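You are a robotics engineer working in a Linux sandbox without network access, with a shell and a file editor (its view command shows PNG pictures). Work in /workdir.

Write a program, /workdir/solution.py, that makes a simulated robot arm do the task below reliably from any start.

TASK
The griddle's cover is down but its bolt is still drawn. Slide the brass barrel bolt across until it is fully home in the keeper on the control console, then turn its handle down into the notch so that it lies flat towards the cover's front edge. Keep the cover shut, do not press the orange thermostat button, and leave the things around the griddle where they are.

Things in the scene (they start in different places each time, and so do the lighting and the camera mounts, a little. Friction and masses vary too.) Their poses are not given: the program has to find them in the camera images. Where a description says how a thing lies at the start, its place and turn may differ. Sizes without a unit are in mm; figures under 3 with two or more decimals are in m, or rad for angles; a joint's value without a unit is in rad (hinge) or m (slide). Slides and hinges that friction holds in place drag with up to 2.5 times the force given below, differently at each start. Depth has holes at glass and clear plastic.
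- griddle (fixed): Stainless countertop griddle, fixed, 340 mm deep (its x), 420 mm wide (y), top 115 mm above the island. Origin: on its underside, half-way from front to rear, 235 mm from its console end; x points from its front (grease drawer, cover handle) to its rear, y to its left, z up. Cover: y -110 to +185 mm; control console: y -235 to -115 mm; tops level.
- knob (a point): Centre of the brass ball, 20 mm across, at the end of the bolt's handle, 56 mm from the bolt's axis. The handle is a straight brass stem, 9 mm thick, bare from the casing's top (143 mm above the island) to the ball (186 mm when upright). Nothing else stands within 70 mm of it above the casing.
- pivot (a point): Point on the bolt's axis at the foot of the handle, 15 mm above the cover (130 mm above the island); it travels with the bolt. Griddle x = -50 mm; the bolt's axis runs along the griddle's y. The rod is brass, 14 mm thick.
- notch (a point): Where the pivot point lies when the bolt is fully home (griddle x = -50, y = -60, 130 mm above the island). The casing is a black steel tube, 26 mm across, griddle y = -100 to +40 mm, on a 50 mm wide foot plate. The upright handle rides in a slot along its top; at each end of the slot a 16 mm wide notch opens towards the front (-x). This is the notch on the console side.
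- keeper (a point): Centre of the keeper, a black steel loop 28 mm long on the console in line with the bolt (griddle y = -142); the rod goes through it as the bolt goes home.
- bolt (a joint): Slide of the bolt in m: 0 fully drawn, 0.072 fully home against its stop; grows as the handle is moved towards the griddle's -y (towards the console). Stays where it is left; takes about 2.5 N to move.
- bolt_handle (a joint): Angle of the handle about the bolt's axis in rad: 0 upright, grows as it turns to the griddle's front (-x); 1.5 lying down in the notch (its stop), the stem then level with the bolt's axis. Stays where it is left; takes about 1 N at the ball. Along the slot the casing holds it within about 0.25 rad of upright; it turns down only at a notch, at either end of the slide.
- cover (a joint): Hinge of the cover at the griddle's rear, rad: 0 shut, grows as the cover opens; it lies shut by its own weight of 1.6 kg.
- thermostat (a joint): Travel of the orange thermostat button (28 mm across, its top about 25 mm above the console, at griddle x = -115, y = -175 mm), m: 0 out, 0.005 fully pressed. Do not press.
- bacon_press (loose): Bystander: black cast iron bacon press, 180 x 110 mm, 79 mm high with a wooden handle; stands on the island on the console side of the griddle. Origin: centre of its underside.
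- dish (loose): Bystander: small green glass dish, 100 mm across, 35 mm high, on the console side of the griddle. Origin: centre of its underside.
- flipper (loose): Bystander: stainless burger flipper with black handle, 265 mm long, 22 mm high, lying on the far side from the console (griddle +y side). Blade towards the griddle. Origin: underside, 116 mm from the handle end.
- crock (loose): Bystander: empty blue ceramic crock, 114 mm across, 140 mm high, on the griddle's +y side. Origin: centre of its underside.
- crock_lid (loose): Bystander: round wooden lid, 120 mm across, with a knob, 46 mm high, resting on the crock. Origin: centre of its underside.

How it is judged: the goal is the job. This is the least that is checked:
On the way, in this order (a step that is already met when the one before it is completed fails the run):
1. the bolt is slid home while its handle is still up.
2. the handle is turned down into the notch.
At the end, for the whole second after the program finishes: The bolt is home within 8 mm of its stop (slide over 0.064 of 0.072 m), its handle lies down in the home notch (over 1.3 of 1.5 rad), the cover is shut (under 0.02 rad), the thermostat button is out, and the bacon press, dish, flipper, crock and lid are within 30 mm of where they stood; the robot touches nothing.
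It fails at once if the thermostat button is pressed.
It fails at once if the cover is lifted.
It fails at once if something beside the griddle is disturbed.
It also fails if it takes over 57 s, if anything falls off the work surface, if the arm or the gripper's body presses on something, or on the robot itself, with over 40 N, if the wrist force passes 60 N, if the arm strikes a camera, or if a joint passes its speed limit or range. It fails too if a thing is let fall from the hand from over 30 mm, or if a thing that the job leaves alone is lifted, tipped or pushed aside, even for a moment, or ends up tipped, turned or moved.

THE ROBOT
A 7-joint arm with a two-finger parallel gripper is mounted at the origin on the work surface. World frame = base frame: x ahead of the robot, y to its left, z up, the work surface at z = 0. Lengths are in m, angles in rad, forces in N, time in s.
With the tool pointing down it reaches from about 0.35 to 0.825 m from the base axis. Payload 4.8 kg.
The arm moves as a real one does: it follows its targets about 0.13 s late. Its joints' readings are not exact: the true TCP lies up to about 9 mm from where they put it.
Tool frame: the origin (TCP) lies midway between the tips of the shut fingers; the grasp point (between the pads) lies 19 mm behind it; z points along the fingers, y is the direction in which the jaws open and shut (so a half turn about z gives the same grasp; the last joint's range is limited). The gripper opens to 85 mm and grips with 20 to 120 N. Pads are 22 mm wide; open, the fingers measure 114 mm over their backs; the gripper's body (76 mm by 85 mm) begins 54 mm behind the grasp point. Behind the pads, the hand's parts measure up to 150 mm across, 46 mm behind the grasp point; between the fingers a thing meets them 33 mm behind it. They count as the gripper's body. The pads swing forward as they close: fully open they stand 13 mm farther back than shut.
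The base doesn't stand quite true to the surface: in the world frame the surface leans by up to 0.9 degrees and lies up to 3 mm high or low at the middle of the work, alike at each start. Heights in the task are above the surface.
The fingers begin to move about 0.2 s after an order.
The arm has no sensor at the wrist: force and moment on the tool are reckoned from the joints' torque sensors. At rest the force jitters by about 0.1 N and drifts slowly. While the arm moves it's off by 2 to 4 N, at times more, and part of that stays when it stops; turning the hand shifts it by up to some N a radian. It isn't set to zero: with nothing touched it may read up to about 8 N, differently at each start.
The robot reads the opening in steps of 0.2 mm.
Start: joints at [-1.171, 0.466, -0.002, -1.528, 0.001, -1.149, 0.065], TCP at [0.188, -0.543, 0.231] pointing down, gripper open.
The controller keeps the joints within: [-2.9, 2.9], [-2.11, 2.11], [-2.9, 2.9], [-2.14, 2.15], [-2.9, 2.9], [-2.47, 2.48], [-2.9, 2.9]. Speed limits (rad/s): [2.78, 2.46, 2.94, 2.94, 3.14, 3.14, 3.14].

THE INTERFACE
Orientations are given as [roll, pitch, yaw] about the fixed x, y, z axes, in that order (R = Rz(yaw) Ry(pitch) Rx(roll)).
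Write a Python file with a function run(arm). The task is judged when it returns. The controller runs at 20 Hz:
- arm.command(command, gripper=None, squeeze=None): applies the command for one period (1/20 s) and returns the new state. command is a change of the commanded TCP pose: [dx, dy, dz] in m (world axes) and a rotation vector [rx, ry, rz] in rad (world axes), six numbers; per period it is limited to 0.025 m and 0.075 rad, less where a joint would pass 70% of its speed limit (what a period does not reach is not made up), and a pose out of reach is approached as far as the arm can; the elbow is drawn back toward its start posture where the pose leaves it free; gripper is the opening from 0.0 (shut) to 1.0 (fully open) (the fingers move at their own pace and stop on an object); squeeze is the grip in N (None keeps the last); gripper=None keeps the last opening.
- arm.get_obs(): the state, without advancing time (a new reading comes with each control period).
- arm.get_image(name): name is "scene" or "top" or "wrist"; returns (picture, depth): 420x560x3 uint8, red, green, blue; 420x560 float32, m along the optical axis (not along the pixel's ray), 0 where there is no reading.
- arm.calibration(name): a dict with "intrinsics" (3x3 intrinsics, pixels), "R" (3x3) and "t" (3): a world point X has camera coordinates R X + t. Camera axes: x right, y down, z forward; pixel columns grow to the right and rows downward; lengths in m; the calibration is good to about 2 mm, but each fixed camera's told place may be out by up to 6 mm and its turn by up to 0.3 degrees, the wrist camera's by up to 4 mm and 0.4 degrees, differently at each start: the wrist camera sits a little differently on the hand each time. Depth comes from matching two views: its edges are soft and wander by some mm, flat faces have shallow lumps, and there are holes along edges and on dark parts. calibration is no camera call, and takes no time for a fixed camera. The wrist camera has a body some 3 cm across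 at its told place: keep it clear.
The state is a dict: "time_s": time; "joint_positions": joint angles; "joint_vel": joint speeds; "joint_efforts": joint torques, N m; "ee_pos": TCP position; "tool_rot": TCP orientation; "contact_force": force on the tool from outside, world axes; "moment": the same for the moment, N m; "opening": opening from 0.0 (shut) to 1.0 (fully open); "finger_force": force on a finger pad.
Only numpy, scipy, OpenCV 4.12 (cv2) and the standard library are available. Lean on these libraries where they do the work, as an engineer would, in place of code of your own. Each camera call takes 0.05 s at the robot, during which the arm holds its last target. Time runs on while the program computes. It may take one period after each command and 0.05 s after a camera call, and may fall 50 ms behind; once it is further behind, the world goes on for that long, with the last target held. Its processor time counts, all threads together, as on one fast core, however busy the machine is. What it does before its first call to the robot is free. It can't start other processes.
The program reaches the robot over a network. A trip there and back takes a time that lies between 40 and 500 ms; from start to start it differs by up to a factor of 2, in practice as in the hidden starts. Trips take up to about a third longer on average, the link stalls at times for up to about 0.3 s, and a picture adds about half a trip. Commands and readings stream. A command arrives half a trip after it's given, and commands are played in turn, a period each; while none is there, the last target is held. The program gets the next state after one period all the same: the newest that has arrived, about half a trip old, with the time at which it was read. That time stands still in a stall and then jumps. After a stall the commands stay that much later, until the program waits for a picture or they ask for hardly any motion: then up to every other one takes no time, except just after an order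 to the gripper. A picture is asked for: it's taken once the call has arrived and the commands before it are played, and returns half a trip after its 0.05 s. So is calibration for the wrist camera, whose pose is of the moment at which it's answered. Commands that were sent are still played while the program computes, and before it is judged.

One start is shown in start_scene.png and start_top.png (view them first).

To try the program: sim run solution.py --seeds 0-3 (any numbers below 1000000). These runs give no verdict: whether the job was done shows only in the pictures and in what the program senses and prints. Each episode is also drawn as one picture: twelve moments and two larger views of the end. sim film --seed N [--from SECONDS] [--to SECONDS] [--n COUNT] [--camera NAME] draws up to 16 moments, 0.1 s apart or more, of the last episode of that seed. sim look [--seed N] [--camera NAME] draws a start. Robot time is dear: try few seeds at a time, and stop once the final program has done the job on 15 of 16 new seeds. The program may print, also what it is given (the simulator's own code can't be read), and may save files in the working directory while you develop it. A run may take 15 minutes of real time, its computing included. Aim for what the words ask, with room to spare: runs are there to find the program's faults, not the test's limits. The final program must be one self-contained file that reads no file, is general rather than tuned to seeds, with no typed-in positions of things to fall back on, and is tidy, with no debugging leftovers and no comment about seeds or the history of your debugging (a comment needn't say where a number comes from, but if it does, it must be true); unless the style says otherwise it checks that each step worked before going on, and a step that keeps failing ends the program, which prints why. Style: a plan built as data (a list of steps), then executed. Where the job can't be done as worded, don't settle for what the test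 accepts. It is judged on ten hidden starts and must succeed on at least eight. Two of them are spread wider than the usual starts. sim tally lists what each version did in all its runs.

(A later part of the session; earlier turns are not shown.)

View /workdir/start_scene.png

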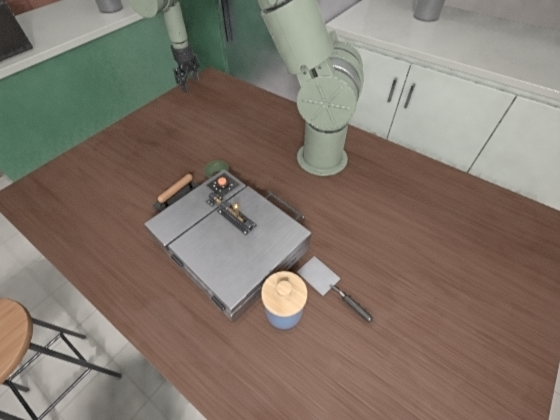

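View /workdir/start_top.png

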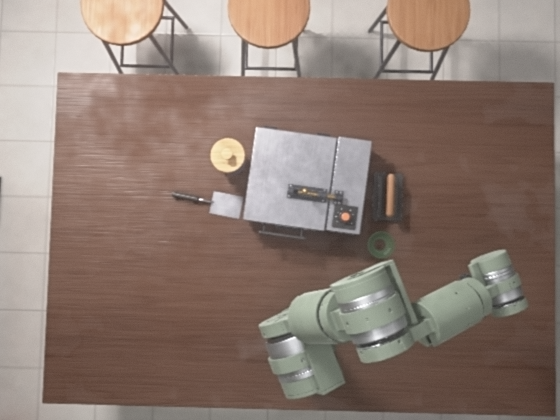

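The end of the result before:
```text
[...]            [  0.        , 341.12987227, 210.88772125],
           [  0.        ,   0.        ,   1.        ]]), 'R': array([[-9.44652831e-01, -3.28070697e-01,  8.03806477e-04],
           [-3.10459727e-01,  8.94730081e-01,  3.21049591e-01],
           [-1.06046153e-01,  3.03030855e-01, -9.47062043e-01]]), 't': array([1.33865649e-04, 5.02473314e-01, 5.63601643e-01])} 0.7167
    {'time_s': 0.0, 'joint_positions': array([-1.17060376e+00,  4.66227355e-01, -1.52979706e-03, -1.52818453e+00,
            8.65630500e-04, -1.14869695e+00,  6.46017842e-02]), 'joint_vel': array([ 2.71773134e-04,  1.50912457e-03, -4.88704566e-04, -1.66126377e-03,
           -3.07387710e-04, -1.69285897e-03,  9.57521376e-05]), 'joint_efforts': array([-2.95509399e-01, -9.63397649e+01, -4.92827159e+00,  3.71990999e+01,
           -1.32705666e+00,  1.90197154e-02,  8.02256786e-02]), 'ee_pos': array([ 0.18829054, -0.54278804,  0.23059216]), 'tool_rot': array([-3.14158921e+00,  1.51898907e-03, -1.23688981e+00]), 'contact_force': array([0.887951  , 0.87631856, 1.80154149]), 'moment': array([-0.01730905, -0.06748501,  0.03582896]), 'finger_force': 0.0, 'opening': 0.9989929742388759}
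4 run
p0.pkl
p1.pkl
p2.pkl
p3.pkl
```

```bash
cd /workdir; cat > an.py <<'E'
import numpy as np, pickle, cv2
from scipy.spatial.transform import Rotation as Ro
np.set_printoptions(precision=4,suppress=True)
def cloud(dep,c):
    K=c['intrinsics'];v,u=np.indices(dep.shape)
    P=np.dstack([(u-K[0,2])/K[0,0]*dep,(v-K[1,2])/K[1,1]*dep,dep])
    return (P-c['t'])@c['R']
if __name__=='__main__':
  rows=[]
  for k in range(4):
    d=pickle.load(open(f'data/p{k}.pkl','rb'))
    o=d['obs'];Rt=Ro.from_euler('xyz',o['tool_rot']).as_matrix()
    c=d['wrist'][1];C=-c['R'].T@c['t']
    print(Rt.T@(C-o['ee_pos']),'\n',Rt.T@c['R'].T)
    r=[]
    for n in('top','scene'):
        (im,dep),c=d[n];print(n,-c['R'].T@c['t'])
        P=cloud(dep,c);z=np.clip((P[...,2]+.02)/.22,0,1)
        h=cv2.applyColorMap((z*255).astype(np.uint8),cv2.COLORMAP_TURBO);h[dep==0]=0
        sl=(slice(80,300),slice(160,440)) if n=='top' else (slice(130,350),slice(110,390))
        r+= [im[sl][...,::-1],h[sl]]
    rows.append(np.hstack(r))
  cv2.imwrite('pics/a.png',cv2.resize(np.vstack(rows),None,fx=1.6,fy=1.6))
E
python3 an.py
```

View /workdir/pics/a.png

```text
[ 0.0821 -0.0007 -0.142 ] 
 [[ 0.0003 -0.9475 -0.3196]
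 [ 1.      0.0001  0.0009]
 [-0.0008 -0.3196  0.9475]]
top [0.2989 0.0828 2.147 ]
scene [0.8932 0.4718 0.899 ]
[ 0.0821 -0.0007 -0.142 ] 
 [[ 0.0003 -0.9475 -0.3196]
 [ 1.      0.0001  0.0009]
 [-0.0008 -0.3196  0.9475]]
top [0.3104 0.0997 2.1522]
scene [0.9098 0.4994 0.923 ]
[ 0.0821 -0.0007 -0.142 ] 
 [[ 0.0004 -0.9475 -0.3196]
 [ 1.      0.0001  0.0009]
 [-0.0008 -0.3196  0.9475]]
top [0.3234 0.0829 2.1531]
scene [0.9091 0.484  0.9243]
[ 0.0821 -0.0007 -0.142 ] 
 [[ 0.0004 -0.9476 -0.3196]
 [ 1.      0.0001  0.0009]
 [-0.0008 -0.3196  0.9475]]
top [0.3163 0.0721 2.1259]
scene [0.8906 0.4933 0.9373]
```

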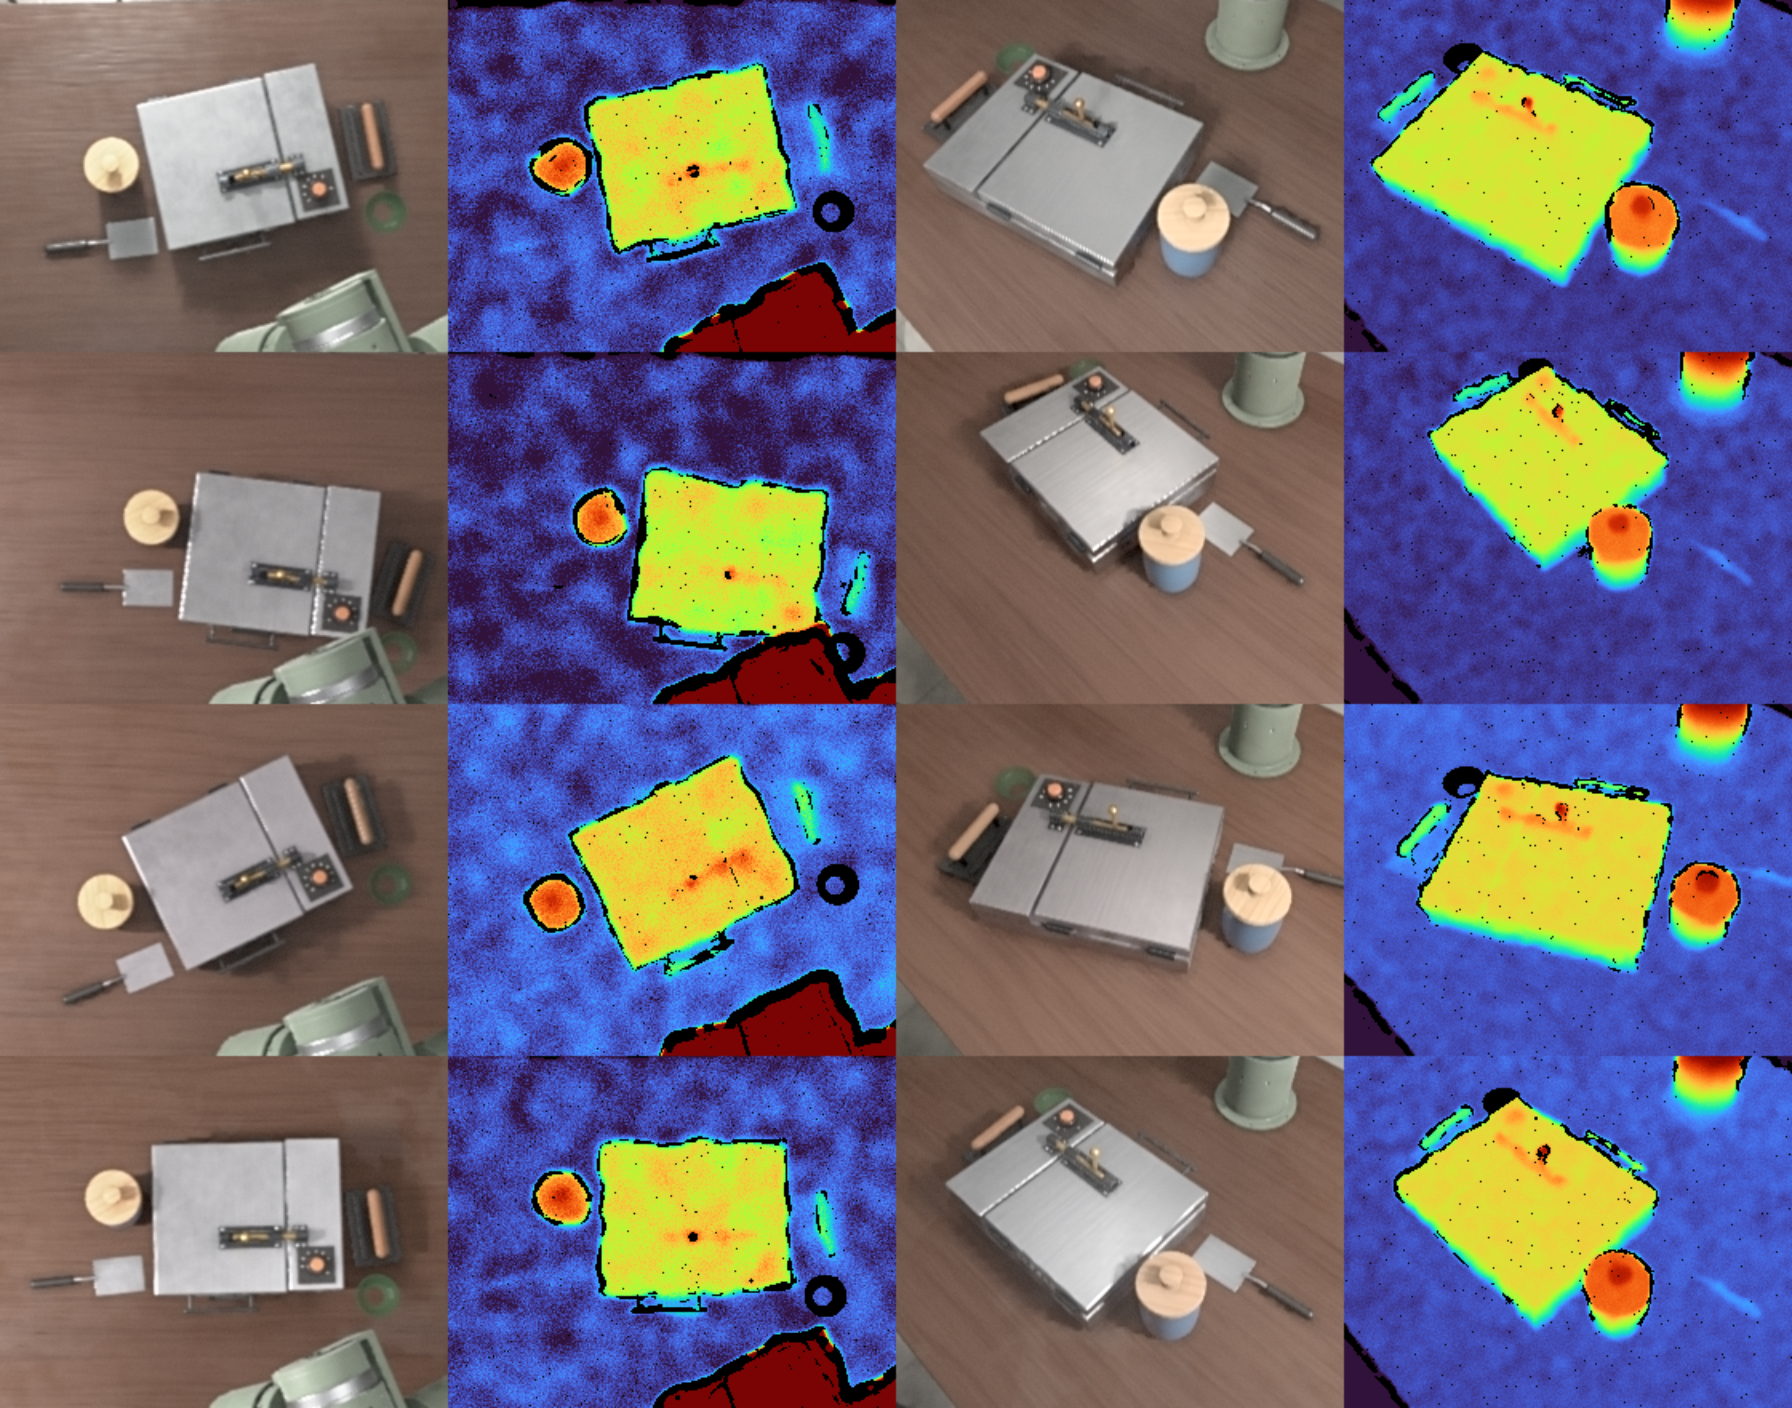

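```bash
cd /workdir; cat > base.py <<'E'
import cv2
import numpy as np
from scipy.spatial.transform import Rotation

cv2.setNumThreads(1)
PERIOD=0.05
TOP_Z=0.115
class StepFailed(Exception): pass

def back_project(depth, calib):
    K = calib["intrinsics"]
    v, u = np.indices(depth.shape)
    points = np.dstack([(u - K[0, 2]) / K[0, 0] * depth, (v - K[1, 2]) / K[1, 1] * depth, depth])
    return (points - calib["t"]) @ calib["R"]

def fit_plane(points, bands):
    A = np.c_[points[:, :2], np.ones(len(points))]
    plane = np.array([0, 0, np.median(points[:, 2])])
    for band in bands:
        near = np.abs(points[:, 2] - A @ plane) < band
        plane = np.linalg.lstsq(A[near], points[near, 2], rcond=None)[0]
    return plane

def locate(views):
    cell=0.005
    pts=[];cols=[]
    for (im,dep),c in views:
        P=back_project(dep,c)[dep>0];C=im[dep>0]
        m=(np.abs(P[:,:2]).max(1)<1.2)
        P,C=P[m],C[m]
        t=P[np.abs(P[:,2])<0.03][::20]
        pl=fit_plane(t,(0.02,0.01,0.006))
        h=P[:,2]-P[:,:2]@pl[:2]-pl[2]
        m=(h>TOP_Z-0.015)&(h<TOP_Z+0.035)
        pts.append(np.c_[P[m,:2],h[m]]);cols.append(C[m])
        print(pl)
    P=np.vstack(pts);C=np.vstack(cols).astype(float)
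    flat=P[P[:,2]<TOP_Z+0.015]
    ij=((flat[:,:2]+1.2)/cell).astype(int)
    g=np.zeros((481,481),np.uint8);g[ij[:,1],ij[:,0]]=1
    g=cv2.morphologyEx(g,cv2.MORPH_CLOSE,np.ones((2,2),np.uint8),anchor=(0,0)) if False else g
    g=cv2.medianBlur(g,3)
    cs,_=cv2.findContours(g,cv2.RETR_EXTERNAL,cv2.CHAIN_APPROX_SIMPLE)
    g[:]=0;cv2.drawContours(g,[max(cs,key=cv2.contourArea)],0,1,-1)
    g=cv2.morphologyEx(g,cv2.MORPH_OPEN,cv2.getStructuringElement(cv2.MORPH_ELLIPSE,(27,27)))
    cs,_=cv2.findContours(g,cv2.RETR_EXTERNAL,cv2.CHAIN_APPROX_SIMPLE)
    (cx,cy),(w,h),a=cv2.minAreaRect(max(cs,key=cv2.contourArea))
    centre=(np.array([cx,cy])+0.5)*cell-1.2
    yaw=np.radians(a if w<h else a+90)
    best=None
    for y in (yaw,yaw+np.pi):
        R=Rotation.from_euler('z',y).as_matrix()
        o=np.r_[centre,0]+R@[0,0.025,0]
        b=o+R@[-.115,-.175,0]
        m=np.linalg.norm(P[:,:2]-b[:2],axis=1)<0.03
        s=np.percentile(C[m,0]-C[m,2],95) if m.any() else 0
        print(' ',s)
        if best is None or s>best[0]:best=(s,o,R)
    print(w*cell,h*cell,best[1],np.degrees(np.arctan2(best[2][1,0],best[2][0,0])))
    return best[1],best[2]

class Hand:
    def __init__(s,arm):
        s.arm=arm;s.state=arm.get_obs();s.pos=s.state['ee_pos'].copy();s.rot=Rotation.from_euler('xyz',s.state['tool_rot']);s.log=[]
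    def step(s,pos=None,rot=None,**k):
        pos=s.pos if pos is None else pos;rot=s.rot if rot is None else rot
        s.state=s.arm.command(np.r_[pos-s.pos,(rot*s.rot.inv()).as_rotvec()],**k)
        s.pos,s.rot=np.array(pos),rot
        s.log.append((s.pos,s.rot.as_euler('xyz'),s.state))
    def wait(s,t,**k):
        for _ in range(round(t/PERIOD)):s.step(**k);k={}
    def move(s,pos,rot=None,speed=.25):
        rot=s.rot if rot is None else rot
        p0,r0=s.pos,s.rot;rv=(rot*r0.inv()).as_rotvec()
        T=max(np.linalg.norm(pos-p0)/speed,np.linalg.norm(rv)/0.8,0.4)
        n=int(np.ceil(T/PERIOD))
        for u in np.arange(1,n+1)/n:
            e=u*u*(3-2*u)
            s.step(p0+e*(pos-p0),Rotation.from_rotvec(e*rv)*r0)
E
cat > probe2.py <<'E'
import pickle,os
def run(arm):
    h=Hand(arm);d={}
    views=[(arm.get_image(n),arm.calibration(n)) for n in('top','scene')]
    d['fixed']=views
    o,R=locate(views);d['o']=o;d['R']=R
    rot=Rotation.from_matrix(R@np.diag([1,-1,-1]))
    h.move(h.pos+[0,0,.07])
    d['w']=[]
    def shot():
        h.wait(.8)
        d['w'].append((arm.get_image('wrist'),arm.calibration('wrist'),h.state))
        print(h.state['time_s'],h.state['ee_pos']-h.pos,(Rotation.from_euler('xyz',h.state['tool_rot'])*h.rot.inv()).as_rotvec(),h.state['joint_positions'],h.state['contact_force'])
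    h.move(o+R@[-.05,-.03,.29],rot);shot()
    h.move(o+R@[-.05,-.03,.23],rot);shot()
    h.move(o+R@[-.05,.01,.215],rot);shot()
    h.wait(1,gripper=0);shot()
    h.wait(1,gripper=1)
    h.move(o+R@[-.05,.01,.23],rot*Rotation.from_euler('z',np.pi/2));shot()
    h.move(o+R@[-.05,.01,.23],rot);
    h.move(o+R@[-.05,.01,.23],rot*Rotation.from_euler('z',-np.pi/2));shot()
    d['log']=h.log
    k=0
    while os.path.exists(f'/workdir/data/q{k}.pkl'):k+=1
    pickle.dump(d,open(f'/workdir/data/q{k}.pkl','wb'))
E
python3 -c "
from base import *
import pickle,time
for k in range(4):
    d=pickle.load(open(f'data/p{k}.pkl','rb'));t=time.time();locate([d['top'],d['scene']]);print(time.time()-t)
"; cat base.py probe2.py > t.py
```

```text
[-0.00515481  0.00154996 -0.00288925]
[-0.00349704 -0.00032716 -0.00533507]
  102.0
  2.0
0.3427073669433594 0.4327926254272461 [ 0.56969228 -0.01311889  0.        ] 12.171459197998045
0.1045687198638916
[ 8.29026102e-05 -2.49130970e-03 -1.10249853e-02]
[-0.00429532  0.0017554  -0.00467841]
  8.0
  87.0
0.42936721801757816 0.3469162750244141 [ 0.47320235 -0.09667492  0.        ] -5.355819702148481
0.06966280937194824
[-0.0029001  -0.00598703  0.00704401]
[-0.00276452 -0.00530701  0.00247307]
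  99.94999999999999
  9.0
0.3474846649169922 0.42510223388671875 [0.54394173 0.02208787 0.        ] 28.141601562500004
0.07167339324951172
[-0.00450473 -0.00129245 -0.00196831]
[-0.00880235  0.00053682  0.00446248]
  0.0
  92.34999999999997
0.425 0.34500000000000003 [ 0.555 -0.025  0.   ] -1.4033418597069752e-14
0.06798815727233887
```

```bash
cd /workdir; sim run t.py --seeds 0-2; python3 -c "
import pickle,cv2,numpy as np
from an import *
d=pickle.load(open('data/q0.pkl','rb'))
ims=[];hs=[]
for (im,dep),c,s in d['w']:
    P=cloud(dep,c);z=np.clip((P[...,2]-.1)/.12,0,1)
    h=cv2.applyColorMap((z*255).astype(np.uint8),cv2.COLORMAP_TURBO);h[dep==0]=0
    ims.append(im[...,::-1]);hs.append(h)
cv2.imwrite('pics/a.png',np.vstack([np.hstack(ims[:3]),np.hstack(hs[:3]),np.hstack(ims[3:]),np.hstack(hs[3:])]))
"
```

View /workdir/pics/a.png

```text
seed 0: ran (21.66 s, 0.07 s of it while the program computed)
  peaks (forces smoothed over 0.04 s; joint_speed as a share of its limit): {'wrist_N': 1.53, 'joint_speed': 0.36}
  printed:
    [-0.00450473 -0.00129245 -0.00196831]
    [-0.00880235  0.00053682  0.00446248]
      0.0
      92.34999999999997
    0.425 0.34500000000000003 [ 0.555 -0.025  0.   ] -1.4033418597069752e-14
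    4.1917 [ 0.00018498 -0.00139545  0.00135677] [-0.00266441 -0.00252909  0.00065368] [-0.225979    0.22628971  0.23398165 -1.70101703 -0.05830067 -1.21827545
      0.02164369] [-3.75915665  0.28007711 -2.51632336]
    5.9167 [-1.87332812e-03 -4.15843406e-04  2.40877565e-05] [-0.00015821  0.00143105  0.00010167] [-1.26581317e-01  3.05201891e-01  1.14718759e-01 -1.76291869e+00
     -3.92773730e-02 -1.07710801e+00  1.48481417e-03] [-2.46281607 -1.22944738 -2.60785394]
    7.6917 [-0.00310951 -0.00087499 -0.00109946] [-0.00023996  0.00360144 -0.00182702] [-1.22850536e-03  3.30218016e-01  5.61646208e-02 -1.77593083e+00
     -2.11691890e-02 -1.03963510e+00  6.45624541e-02] [-1.21920625  0.34784288 -3.07822314]
    10.025 [ 0.00014232 -0.00045407  0.00071487] [ 4.68488842e-08 -1.53413700e-03 -8.17172715e-05] [ 0.05110472  0.34752582 -0.00946614 -1.75026881  0.00365826 -1.04228251
      0.04048439] [-2.33970402 -0.84232802 -2.00173885]
    14.3833 [1.35382276e-03 8.53143341e-06 1.97312044e-03] [-0.00023298 -0.00202336 -0.00052885] [ 0.22576147  0.40112167 -0.23978414 -1.65838557  0.1043619  -1.0926159
      1.5277594 ] [ 1.35166634  1.04421239 -2.1327072 ]
    19.7167 [-3.83947886e-06 -7.48387276e-04  5.42032584e-04] [ 0.0002292  -0.00043324  0.00089875] [-0.04777064  0.30178279  0.11388165 -1.76623701 -0.03817223 -1.07527049
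     -1.49250867] [-1.16567391 -4.70241412 -1.40205053]
seed 1: ran (20.17 s, 0.07 s of it while the program computed)
  peaks (forces smoothed over 0.04 s; joint_speed as a share of its limit): {'wrist_N': 1.54, 'joint_speed': 0.36}
  printed:
    [-0.00515481  0.00154996 -0.00288925]
    [-0.00349704 -0.00032716 -0.00533507]
      102.0
      2.0
    0.3427073669433594 0.4327926254272461 [ 0.56969228 -0.01311889  0.        ] 12.171459197998045
    4.025 [ 0.00011909 -0.00107883  0.00090432] [-0.00144595 -0.00168219  0.00048865] [-0.22856394  0.26810558  0.2520731  -1.64693771 -0.07162461 -1.23377703
     -0.17441187] [-0.10117092  3.06577476 -1.32904593]
    5.5833 [-0.00288888 -0.00037553 -0.00033475] [6.83983739e-05 2.69402923e-03 1.76413443e-04] [-0.13160316  0.34275224  0.13144086 -1.70947925 -0.04951082 -1.09529052
     -0.19749903] [0.54069664 2.25110444 0.8227209 ]
    7.0917 [-0.00103515 -0.00069597  0.00013025] [ 1.82141782e-04 -3.02498291e-05 -1.25453343e-03] [-0.00769818  0.35356767  0.06690188 -1.73763961 -0.02646202 -1.05122282
     -0.14292286] [ 2.27728789  1.77666144 -0.450038  ]
    9.2167 [ 0.00013812 -0.00041915  0.00068777] [ 3.15634541e-04 -1.44744282e-03 -3.57653092e-05] [ 4.29524743e-02  3.70575985e-01  2.05727921e-03 -1.71548487e+00
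     -5.68964436e-04 -1.05407243e+00 -1.67207975e-01] [1.06080402 1.23044677 0.98433108]
    13.3333 [ 2.99743837e-05 -1.71214712e-04  1.63072309e-03] [-0.00036687 -0.00017591 -0.00050712] [ 0.21026176  0.42135474 -0.22256612 -1.62683625  0.10082885 -1.10451916
      1.32007721] [ 0.26018341 -1.06076486  0.26905181]
    18.45 [ 0.00016334 -0.00066118  0.00039027] [ 0.00053001 -0.00019441  0.00065371] [-0.06012158  0.32442909  0.13302385 -1.73382654 -0.04721383 -1.08623944
     -1.69580973] [-3.78645572  1.87087436  0.50793379]
seed 2: ran (20.07 s, 0.08 s of it while the program computed)
  peaks (forces smoothed over 0.04 s; joint_speed as a share of its limit): {'wrist_N': 1.59, 'joint_speed': 0.37}
  printed:
    [ 8.29026102e-05 -2.49130970e-03 -1.10249853e-02]
    [-0.00429532  0.0017554  -0.00467841]
      8.0
      87.0
    0.42936721801757816 0.3469162750244141 [ 0.47320235 -0.09667492  0.        ] -5.355819702148481
    3.6167 [-0.00011393 -0.00134372  0.00110945] [-0.00270731 -0.0013822   0.0007862 ] [-0.34325532  0.09922433  0.16116531 -1.85705843 -0.01976109 -1.18480285
     -0.08273188] [ 1.26522215 -0.85332797 -0.78261817]
    5.1667 [-0.00189236 -0.00018414  0.00053986] [-0.00046308 -0.00026545  0.00013633] [-0.23847567  0.18348434  0.0472141  -1.92648485 -0.01050654 -1.03149871
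     -0.09328207] [ 1.51577418  0.21916605 -1.74945642]
    6.7333 [-0.00192529 -0.00032267 -0.00048337] [ 0.00024203  0.00180865 -0.0014845 ] [-1.00948174e-01  2.06428413e-01 -5.16638339e-03 -1.94670907e+00
      1.32696992e-03 -9.90282324e-01 -1.17354301e-02] [ 0.24535127  0.03301928 -2.90302973]
    8.8833 [ 0.00028732 -0.00044744  0.00068205] [-1.86432260e-04 -1.88562937e-03 -4.05005801e-05] [-0.03722332  0.22601355 -0.07874208 -1.92273593  0.02109732 -0.99172703
     -0.03192873] [ 0.11788565  0.38390149 -2.35761387]
    13.0417 [ 0.00318594 -0.00023311  0.00230513] [-0.00074566 -0.00494201 -0.00068193] [ 0.13734837  0.27058187 -0.28467868 -1.83989296  0.08717617 -1.03816815
      1.48352251] [-0.04768706 -1.22156511 -2.33879154]
    18.2583 [-0.00155732 -0.00100206  0.00036901] [-0.00067894  0.00152791  0.00153737] [-9.59569510e-02  1.89202971e-01 -1.16636525e-02 -1.92232471e+00
      1.57755240e-03 -1.03152375e+00 -1.58704414e+00] [-0.9104774  1.6163846 -0.2928824]
seed 0 drawn, picture: /workdir/pics/film_7_0.png
seed 1 drawn, picture: /workdir/pics/film_7_1.png
seed 2 drawn, picture: /workdir/pics/film_7_2.png
3 run
```

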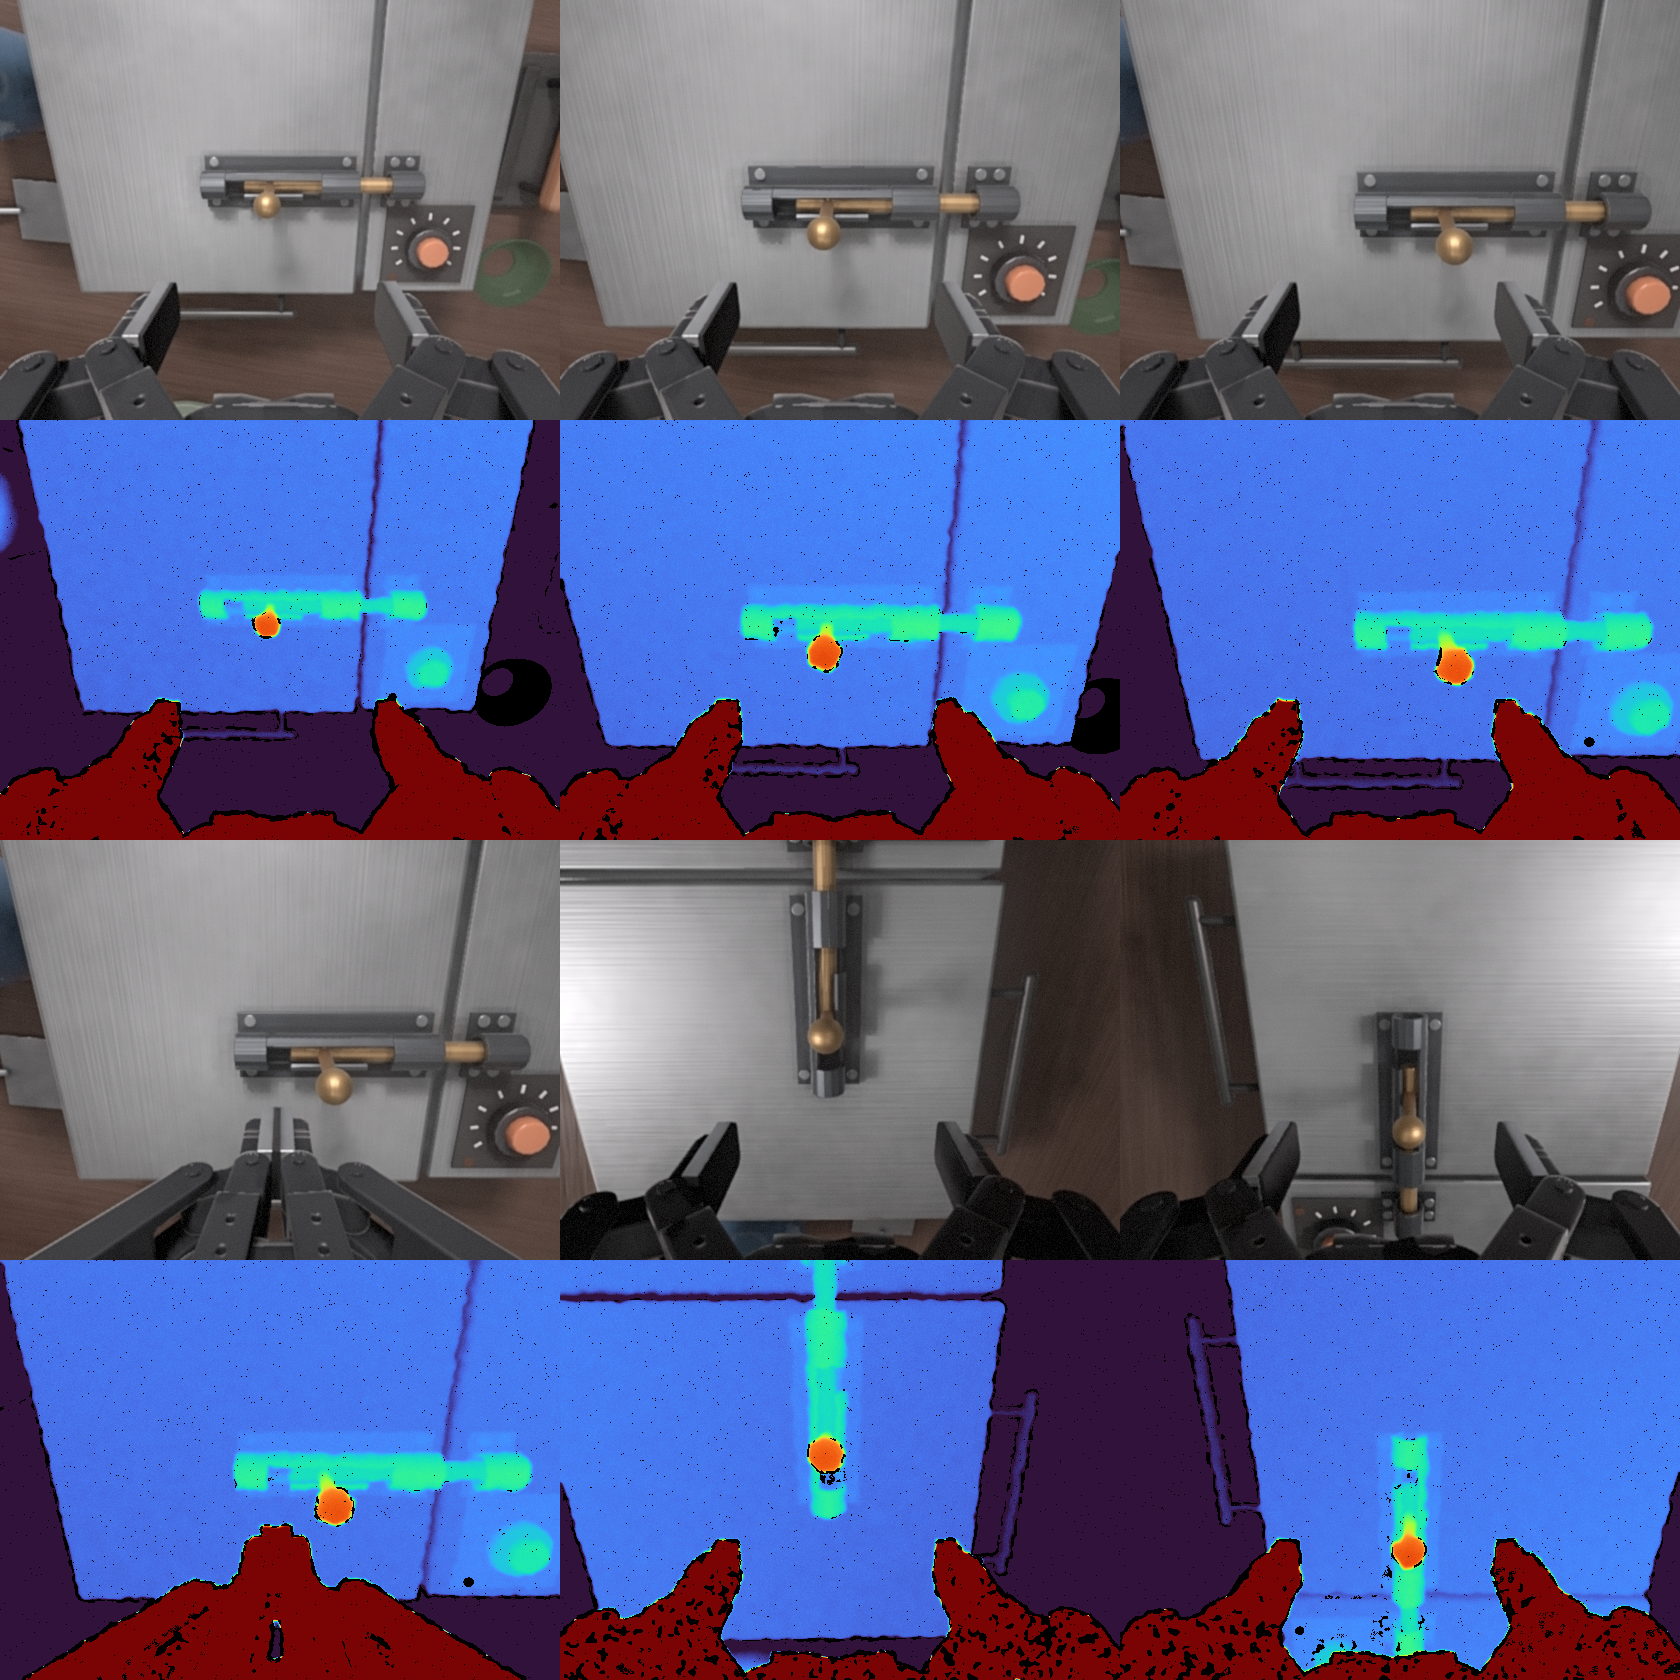

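```bash
cd /workdir; cat > an2.py <<'E'
import pickle,cv2,numpy as np,sys
from base import *
from scipy.optimize import least_squares
import matplotlib; matplotlib.use('Agg'); import matplotlib.pyplot as plt
np.set_printoptions(precision=1,suppress=True)
fig,ax=plt.subplots(3,4,figsize=(20,12))
for k in range(3):
  d=pickle.load(open(f'data/q{k}.pkl','rb'));o,R=d['o'],d['R']
  for j,((im,dep),c,s) in enumerate(d['w']):
    P=(back_project(dep,c)[dep>0]-o)@R
    m=(np.abs(P[:,0]+.02)<.12)&(np.abs(P[:,1]+.03)<.15)&(np.abs(P[:,2]-.115)<.02)
    pl=fit_plane(P[m][::5],(.008,.003,.0015))
    h=P[:,2]-P[:,:2]@pl[:2]-pl[2]
    B=P[(h>.066)&(h<.087)&(np.abs(P[:,0]+.05)<.03)&(np.abs(P[:,1]+.03)<.06)]
    b0=np.median(B,0);B=B[np.linalg.norm(B-b0,axis=1)<.012]
    r=least_squares(lambda x:np.linalg.norm(B-x,axis=1)-.01,b0-[0,0,.007],loss='soft_l1',f_scale=.0005)
    b=r.x
    print(k,j,pl*1000,'ball',b*1000,'h',round((b[2]-b[:2]@pl[:2]-pl[2])*1000,1),len(B),r.fun.std().round(4))
    if j==1:
      m=(np.abs(P[:,0]+.05)<.04)&(h>.001)&(h<.09)
      ax[k,0].scatter(P[m,1],P[m,0],c=h[m],s=4,vmax=.035);ax[k,0].set_aspect(1)
      ax[k,1].scatter(P[m,1],h[m],s=1);ax[k,1].set_aspect(1)
      for a,b_ in((.022,.036),(-.095,-.075),(-.152,-.132)):
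        mm=m&(P[:,1]>a)&(P[:,1]<b_);ax[k,2].scatter(P[mm,0],h[mm],s=2);ax[k,2].set_aspect(1)
    if j==3:
      Rt=Rotation.from_euler('xyz',s['tool_rot']).as_matrix()
      T=(back_project(dep,c)[dep>0]-s['ee_pos'])@Rt
      mm=(np.abs(T[:,1])<.006)&(T[:,2]<.01)&(T[:,2]>-.05)&(np.abs(T[:,0])<.03)
      ax[k,3].scatter(T[mm,0],T[mm,2],s=2);ax[k,3].set_aspect(1);ax[k,3].grid()
plt.tight_layout();plt.savefig('pics/a.png',dpi=80)
E
python3 an2.py
```

```text
Traceback (most recent call last):
  File "/workdir/an2.py", line 4, in <module>
    import matplotlib; matplotlib.use('Agg'); import matplotlib.pyplot as plt
    ^^^^^^^^^^^^^^^^^
ModuleNotFoundError: No module named 'matplotlib'
```

```bash
cd /workdir; cat > pl.py <<'E'
import numpy as np,cv2
COL=[(200,0,0),(0,150,0),(0,0,220),(0,150,200),(200,0,200),(0,0,0)]
def plot(series,xr,yr,w=450,h=330,grid=(10,10),title=''):
    im=np.full((h,w,3),255,np.uint8)
    X=lambda x:((np.asarray(x)-xr[0])/(xr[1]-xr[0])*w).astype(int);Y=lambda y:(h-(np.asarray(y)-yr[0])/(yr[1]-yr[0])*h).astype(int)
    for g in np.arange(np.ceil(xr[0]/grid[0])*grid[0],xr[1],grid[0]):cv2.line(im,(int(X(g)),0),(int(X(g)),h),(220,)*3);cv2.putText(im,f'{g:g}',(int(X(g)),h-3),0,.33,(0,0,0))
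    for g in np.arange(np.ceil(yr[0]/grid[1])*grid[1],yr[1],grid[1]):cv2.line(im,(0,int(Y(g))),(w,int(Y(g))),(220,)*3);cv2.putText(im,f'{g:g}',(2,int(Y(g))),0,.33,(0,0,0))
    for (x,y),c in zip(series,COL):
        for a,b in zip(X(x),Y(y)):cv2.circle(im,(int(a),int(b)),1,c,-1)
    cv2.putText(im,title,(40,14),0,.45,(0,0,0));cv2.rectangle(im,(0,0),(w-1,h-1),(0,0,0))
    return im
E
python3 - <<'E'
s=open('an2.py').read()
s=s.replace("import matplotlib; matplotlib.use('Agg'); import matplotlib.pyplot as plt","from pl import *;G=[]").replace("fig,ax=plt.subplots(3,4,figsize=(20,12))\n","")
a=s.index("      ax[k,0]");b=s.index("    if j==3")
s=s[:a]+"""      Q=P*1e3;H=h*1e3
      G.append(plot([(Q[m&q,1],Q[m&q,0]) for q in (H<8,(H>8)&(H<20),(H>20)&(H<25),H>25)],(-170,60),(-110,10),w=640))
      G.append(plot([(Q[mm,0],H[mm]) for mm in [m&(P[:,1]>a)&(P[:,1]<b_) for a,b_ in((.022,.036),(-.095,-.075),(-.152,-.132))]],(-85,-15),(-5,46)))
"""+s[b:]
a=s.index("      ax[k,3]")
s=s[:a]+"""      G.append(plot([(T[mm,0]*1e3,T[mm,2]*1e3)],(-35,35),(-41,10)))
cv2.imwrite('pics/a.png',np.vstack([np.hstack(G[i:i+3]) for i in (0,3,6)]))
"""
open('an2.py','w').write(s)
E
python3 an2.py
```

View /workdir/pics/a.png

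```text
0 0 [  6.3  -6.7 117.5] ball [-45.8 -17.8 188.1] h 70.8 395 0.0008
0 1 [  9.8  -7.8 118.8] ball [-43.2 -19.6 189.1] h 70.6 725 0.0007
0 2 [  6.8  -6.1 117.5] ball [-45.  -18.1 188.1] h 70.8 841 0.0007
0 3 [  6.1  -5.7 117.3] ball [-45.2 -17.9 187.8] h 70.7 880 0.0006
0 4 [  9.8  -4.2 116.9] ball [-40.4 -19.5 187.3] h 70.7 798 0.0006
0 5 [  9.   -8.8 118. ] ball [-46.  -22.6 188.7] h 70.9 674 0.0007
1 0 [  8.3 -10.9 114.4] ball [-47.4 -30.  185.7] h 71.3 448 0.0007
1 1 [ 10.7 -10.9 115.1] ball [-45.6 -30.3 186. ] h 71.1 719 0.0006
1 2 [ 10.1  -9.7 115.4] ball [-47.9 -29.3 186.4] h 71.2 869 0.0006
1 3 [  8.   -9.5 115.2] ball [-48.7 -29.5 186.3] h 71.3 890 0.0006
1 4 [  4.3  -4.7 114.3] ball [-45.8 -25.5 185.1] h 70.9 748 0.0007
1 5 [ 15.5  -5.4 115.9] ball [-43.1 -32.2 186.7] h 71.3 663 0.0007
2 0 [  8.3  -1.  116.6] ball [-46.3 -19.8 187.1] h 70.8 419 0.0008
2 1 [  8.1  -0.6 116. ] ball [-43.8 -20.2 186.6] h 70.9 760 0.0006
2 2 [  9.2  -0.1 117.2] ball [-44.6 -19.8 187.7] h 70.9 882 0.0006
2 3 [  7.7   0.  116.6] ball [-45.4 -20.1 187.2] h 70.9 874 0.0006
2 4 [ 14.5  -2.8 116.4] ball [-43.6 -16.1 186.9] h 71.0 772 0.0006
2 5 [  6.5  -5.9 117.1] ball [-41.6 -21.3 187.7] h 70.8 655 0.0007
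```

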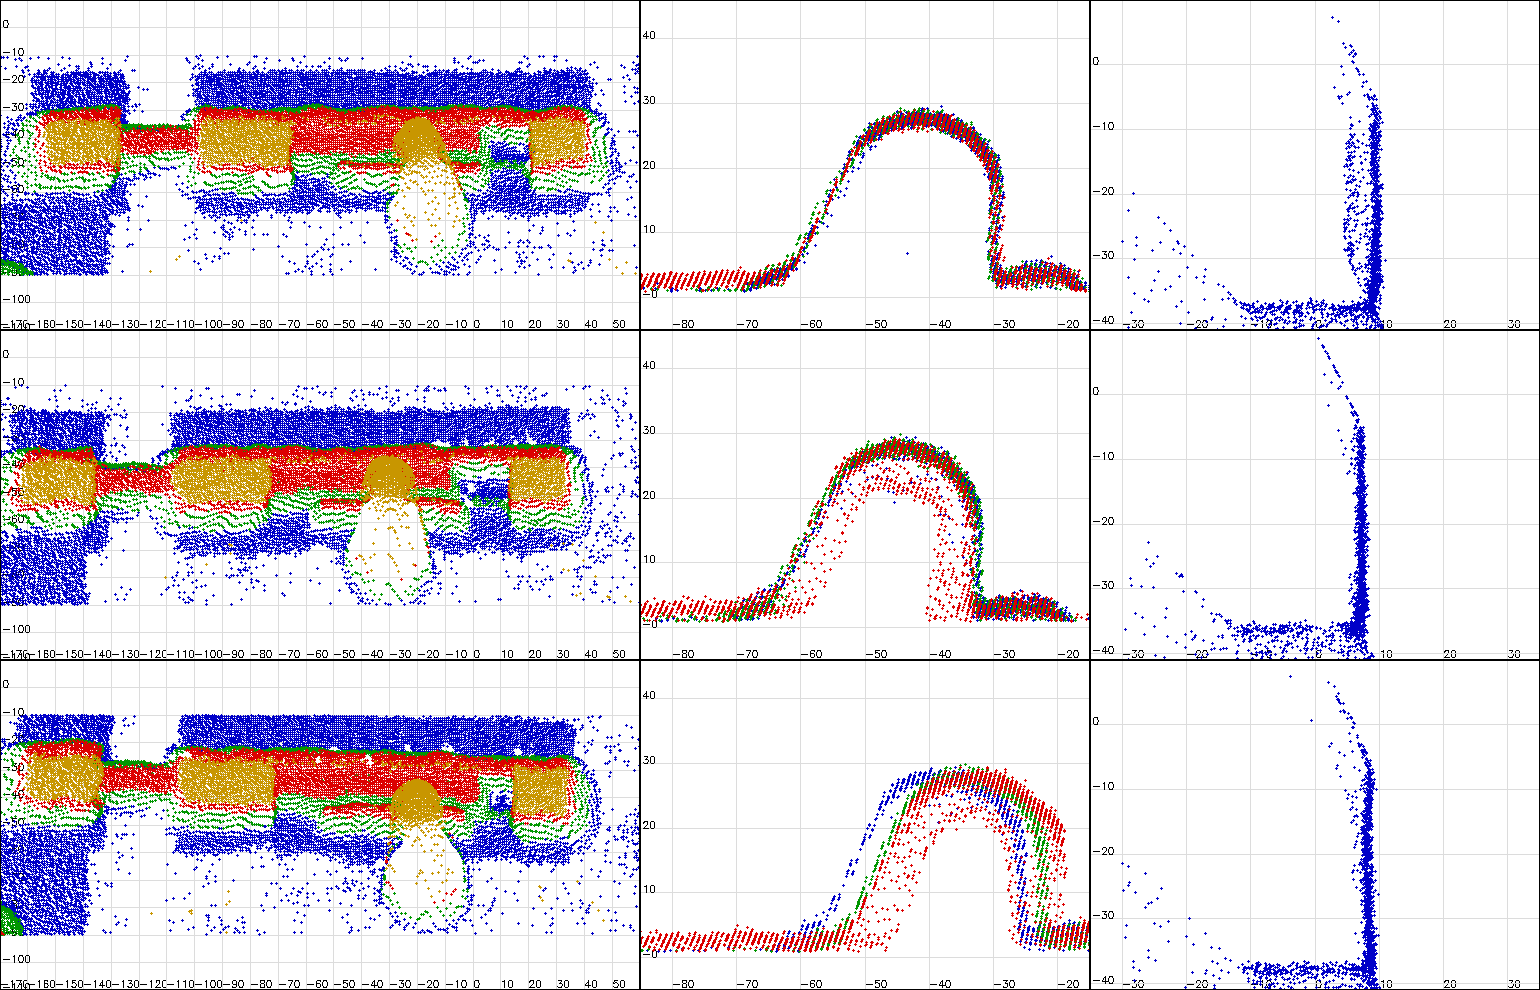

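```bash
cd /workdir; cat > an3.py <<'E'
import pickle,numpy as np,cv2
from pl import *
from base import *
G=[]
for k in range(2):
  d=pickle.load(open(f'data/q{k}.pkl','rb'));L=d['log']
  t=np.array([l[2]['time_s'] for l in L]);e=np.array([l[2]['ee_pos']-l[0] for l in L])*1e3;F=np.array([l[2]['contact_force'] for l in L])
  G.append(plot([(t,e[:,i]) for i in range(3)],(0,22),(-6,6),w=1500,h=280,grid=(1,1)))
  G.append(plot([(t,F[:,i]) for i in range(3)],(0,22),(-8,8),w=1500,h=280,grid=(1,2)))
  for (im,dep),c,s in d['w']:
    Rt=Rotation.from_euler('xyz',s['tool_rot']).as_matrix()
    T=(back_project(dep,c)[dep>0]-s['ee_pos'])@Rt
    print((Rt.T@(-c['R'].T@c['t']-s['ee_pos'])*1e3).round(1))
cv2.imwrite('pics/a.png',np.vstack(G))
G=[]
for k in range(3):
    d=pickle.load(open(f'data/q{k}.pkl','rb'))
    (im,dep),c,s=d['w'][3]
    Rt=Rotation.from_euler('xyz',s['tool_rot']).as_matrix()
    T=(back_project(dep,c)[dep>0]-s['ee_pos'])@Rt*1e3
    m=(T[:,2]<10)&(T[:,2]>-45)&(np.abs(T[:,1])<30)
    G.append(plot([(T[m&q,1],T[m&q,2]) for q in(T[:,0]>5,T[:,0]<5)],(-30,30),(-50,10),w=500,h=500,grid=(5,5)))
    m=(T[:,2]<-10)&(T[:,2]>-30)&(np.abs(T[:,1])<30)
    G.append(plot([(T[m,1],T[m,0])],(-30,30),(-30,30),w=500,h=500,grid=(5,5)))
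cv2.imwrite('pics/b.png',np.vstack([np.hstack(G[::2]),np.hstack(G[1::2])]))
E
python3 an3.py
```

View /workdir/pics/a.png

View /workdir/pics/b.png

```text
[  82.3   -1.1 -141.6]
[  84.2   -0.2 -145.5]
[  83.1   -0.8 -142.3]
[  82.1   -0.7 -141.9]
[  82.1   -0.5 -141. ]
[ 8.220e+01 -1.000e-01 -1.423e+02]
[  82.4   -0.8 -141.3]
[  83.7   -0.7 -142.5]
[  83.6   -0.9 -143.1]
[  81.9   -0.7 -141.8]
[  82.4    1.6 -140.5]
[  82.5    0.9 -142.4]
```

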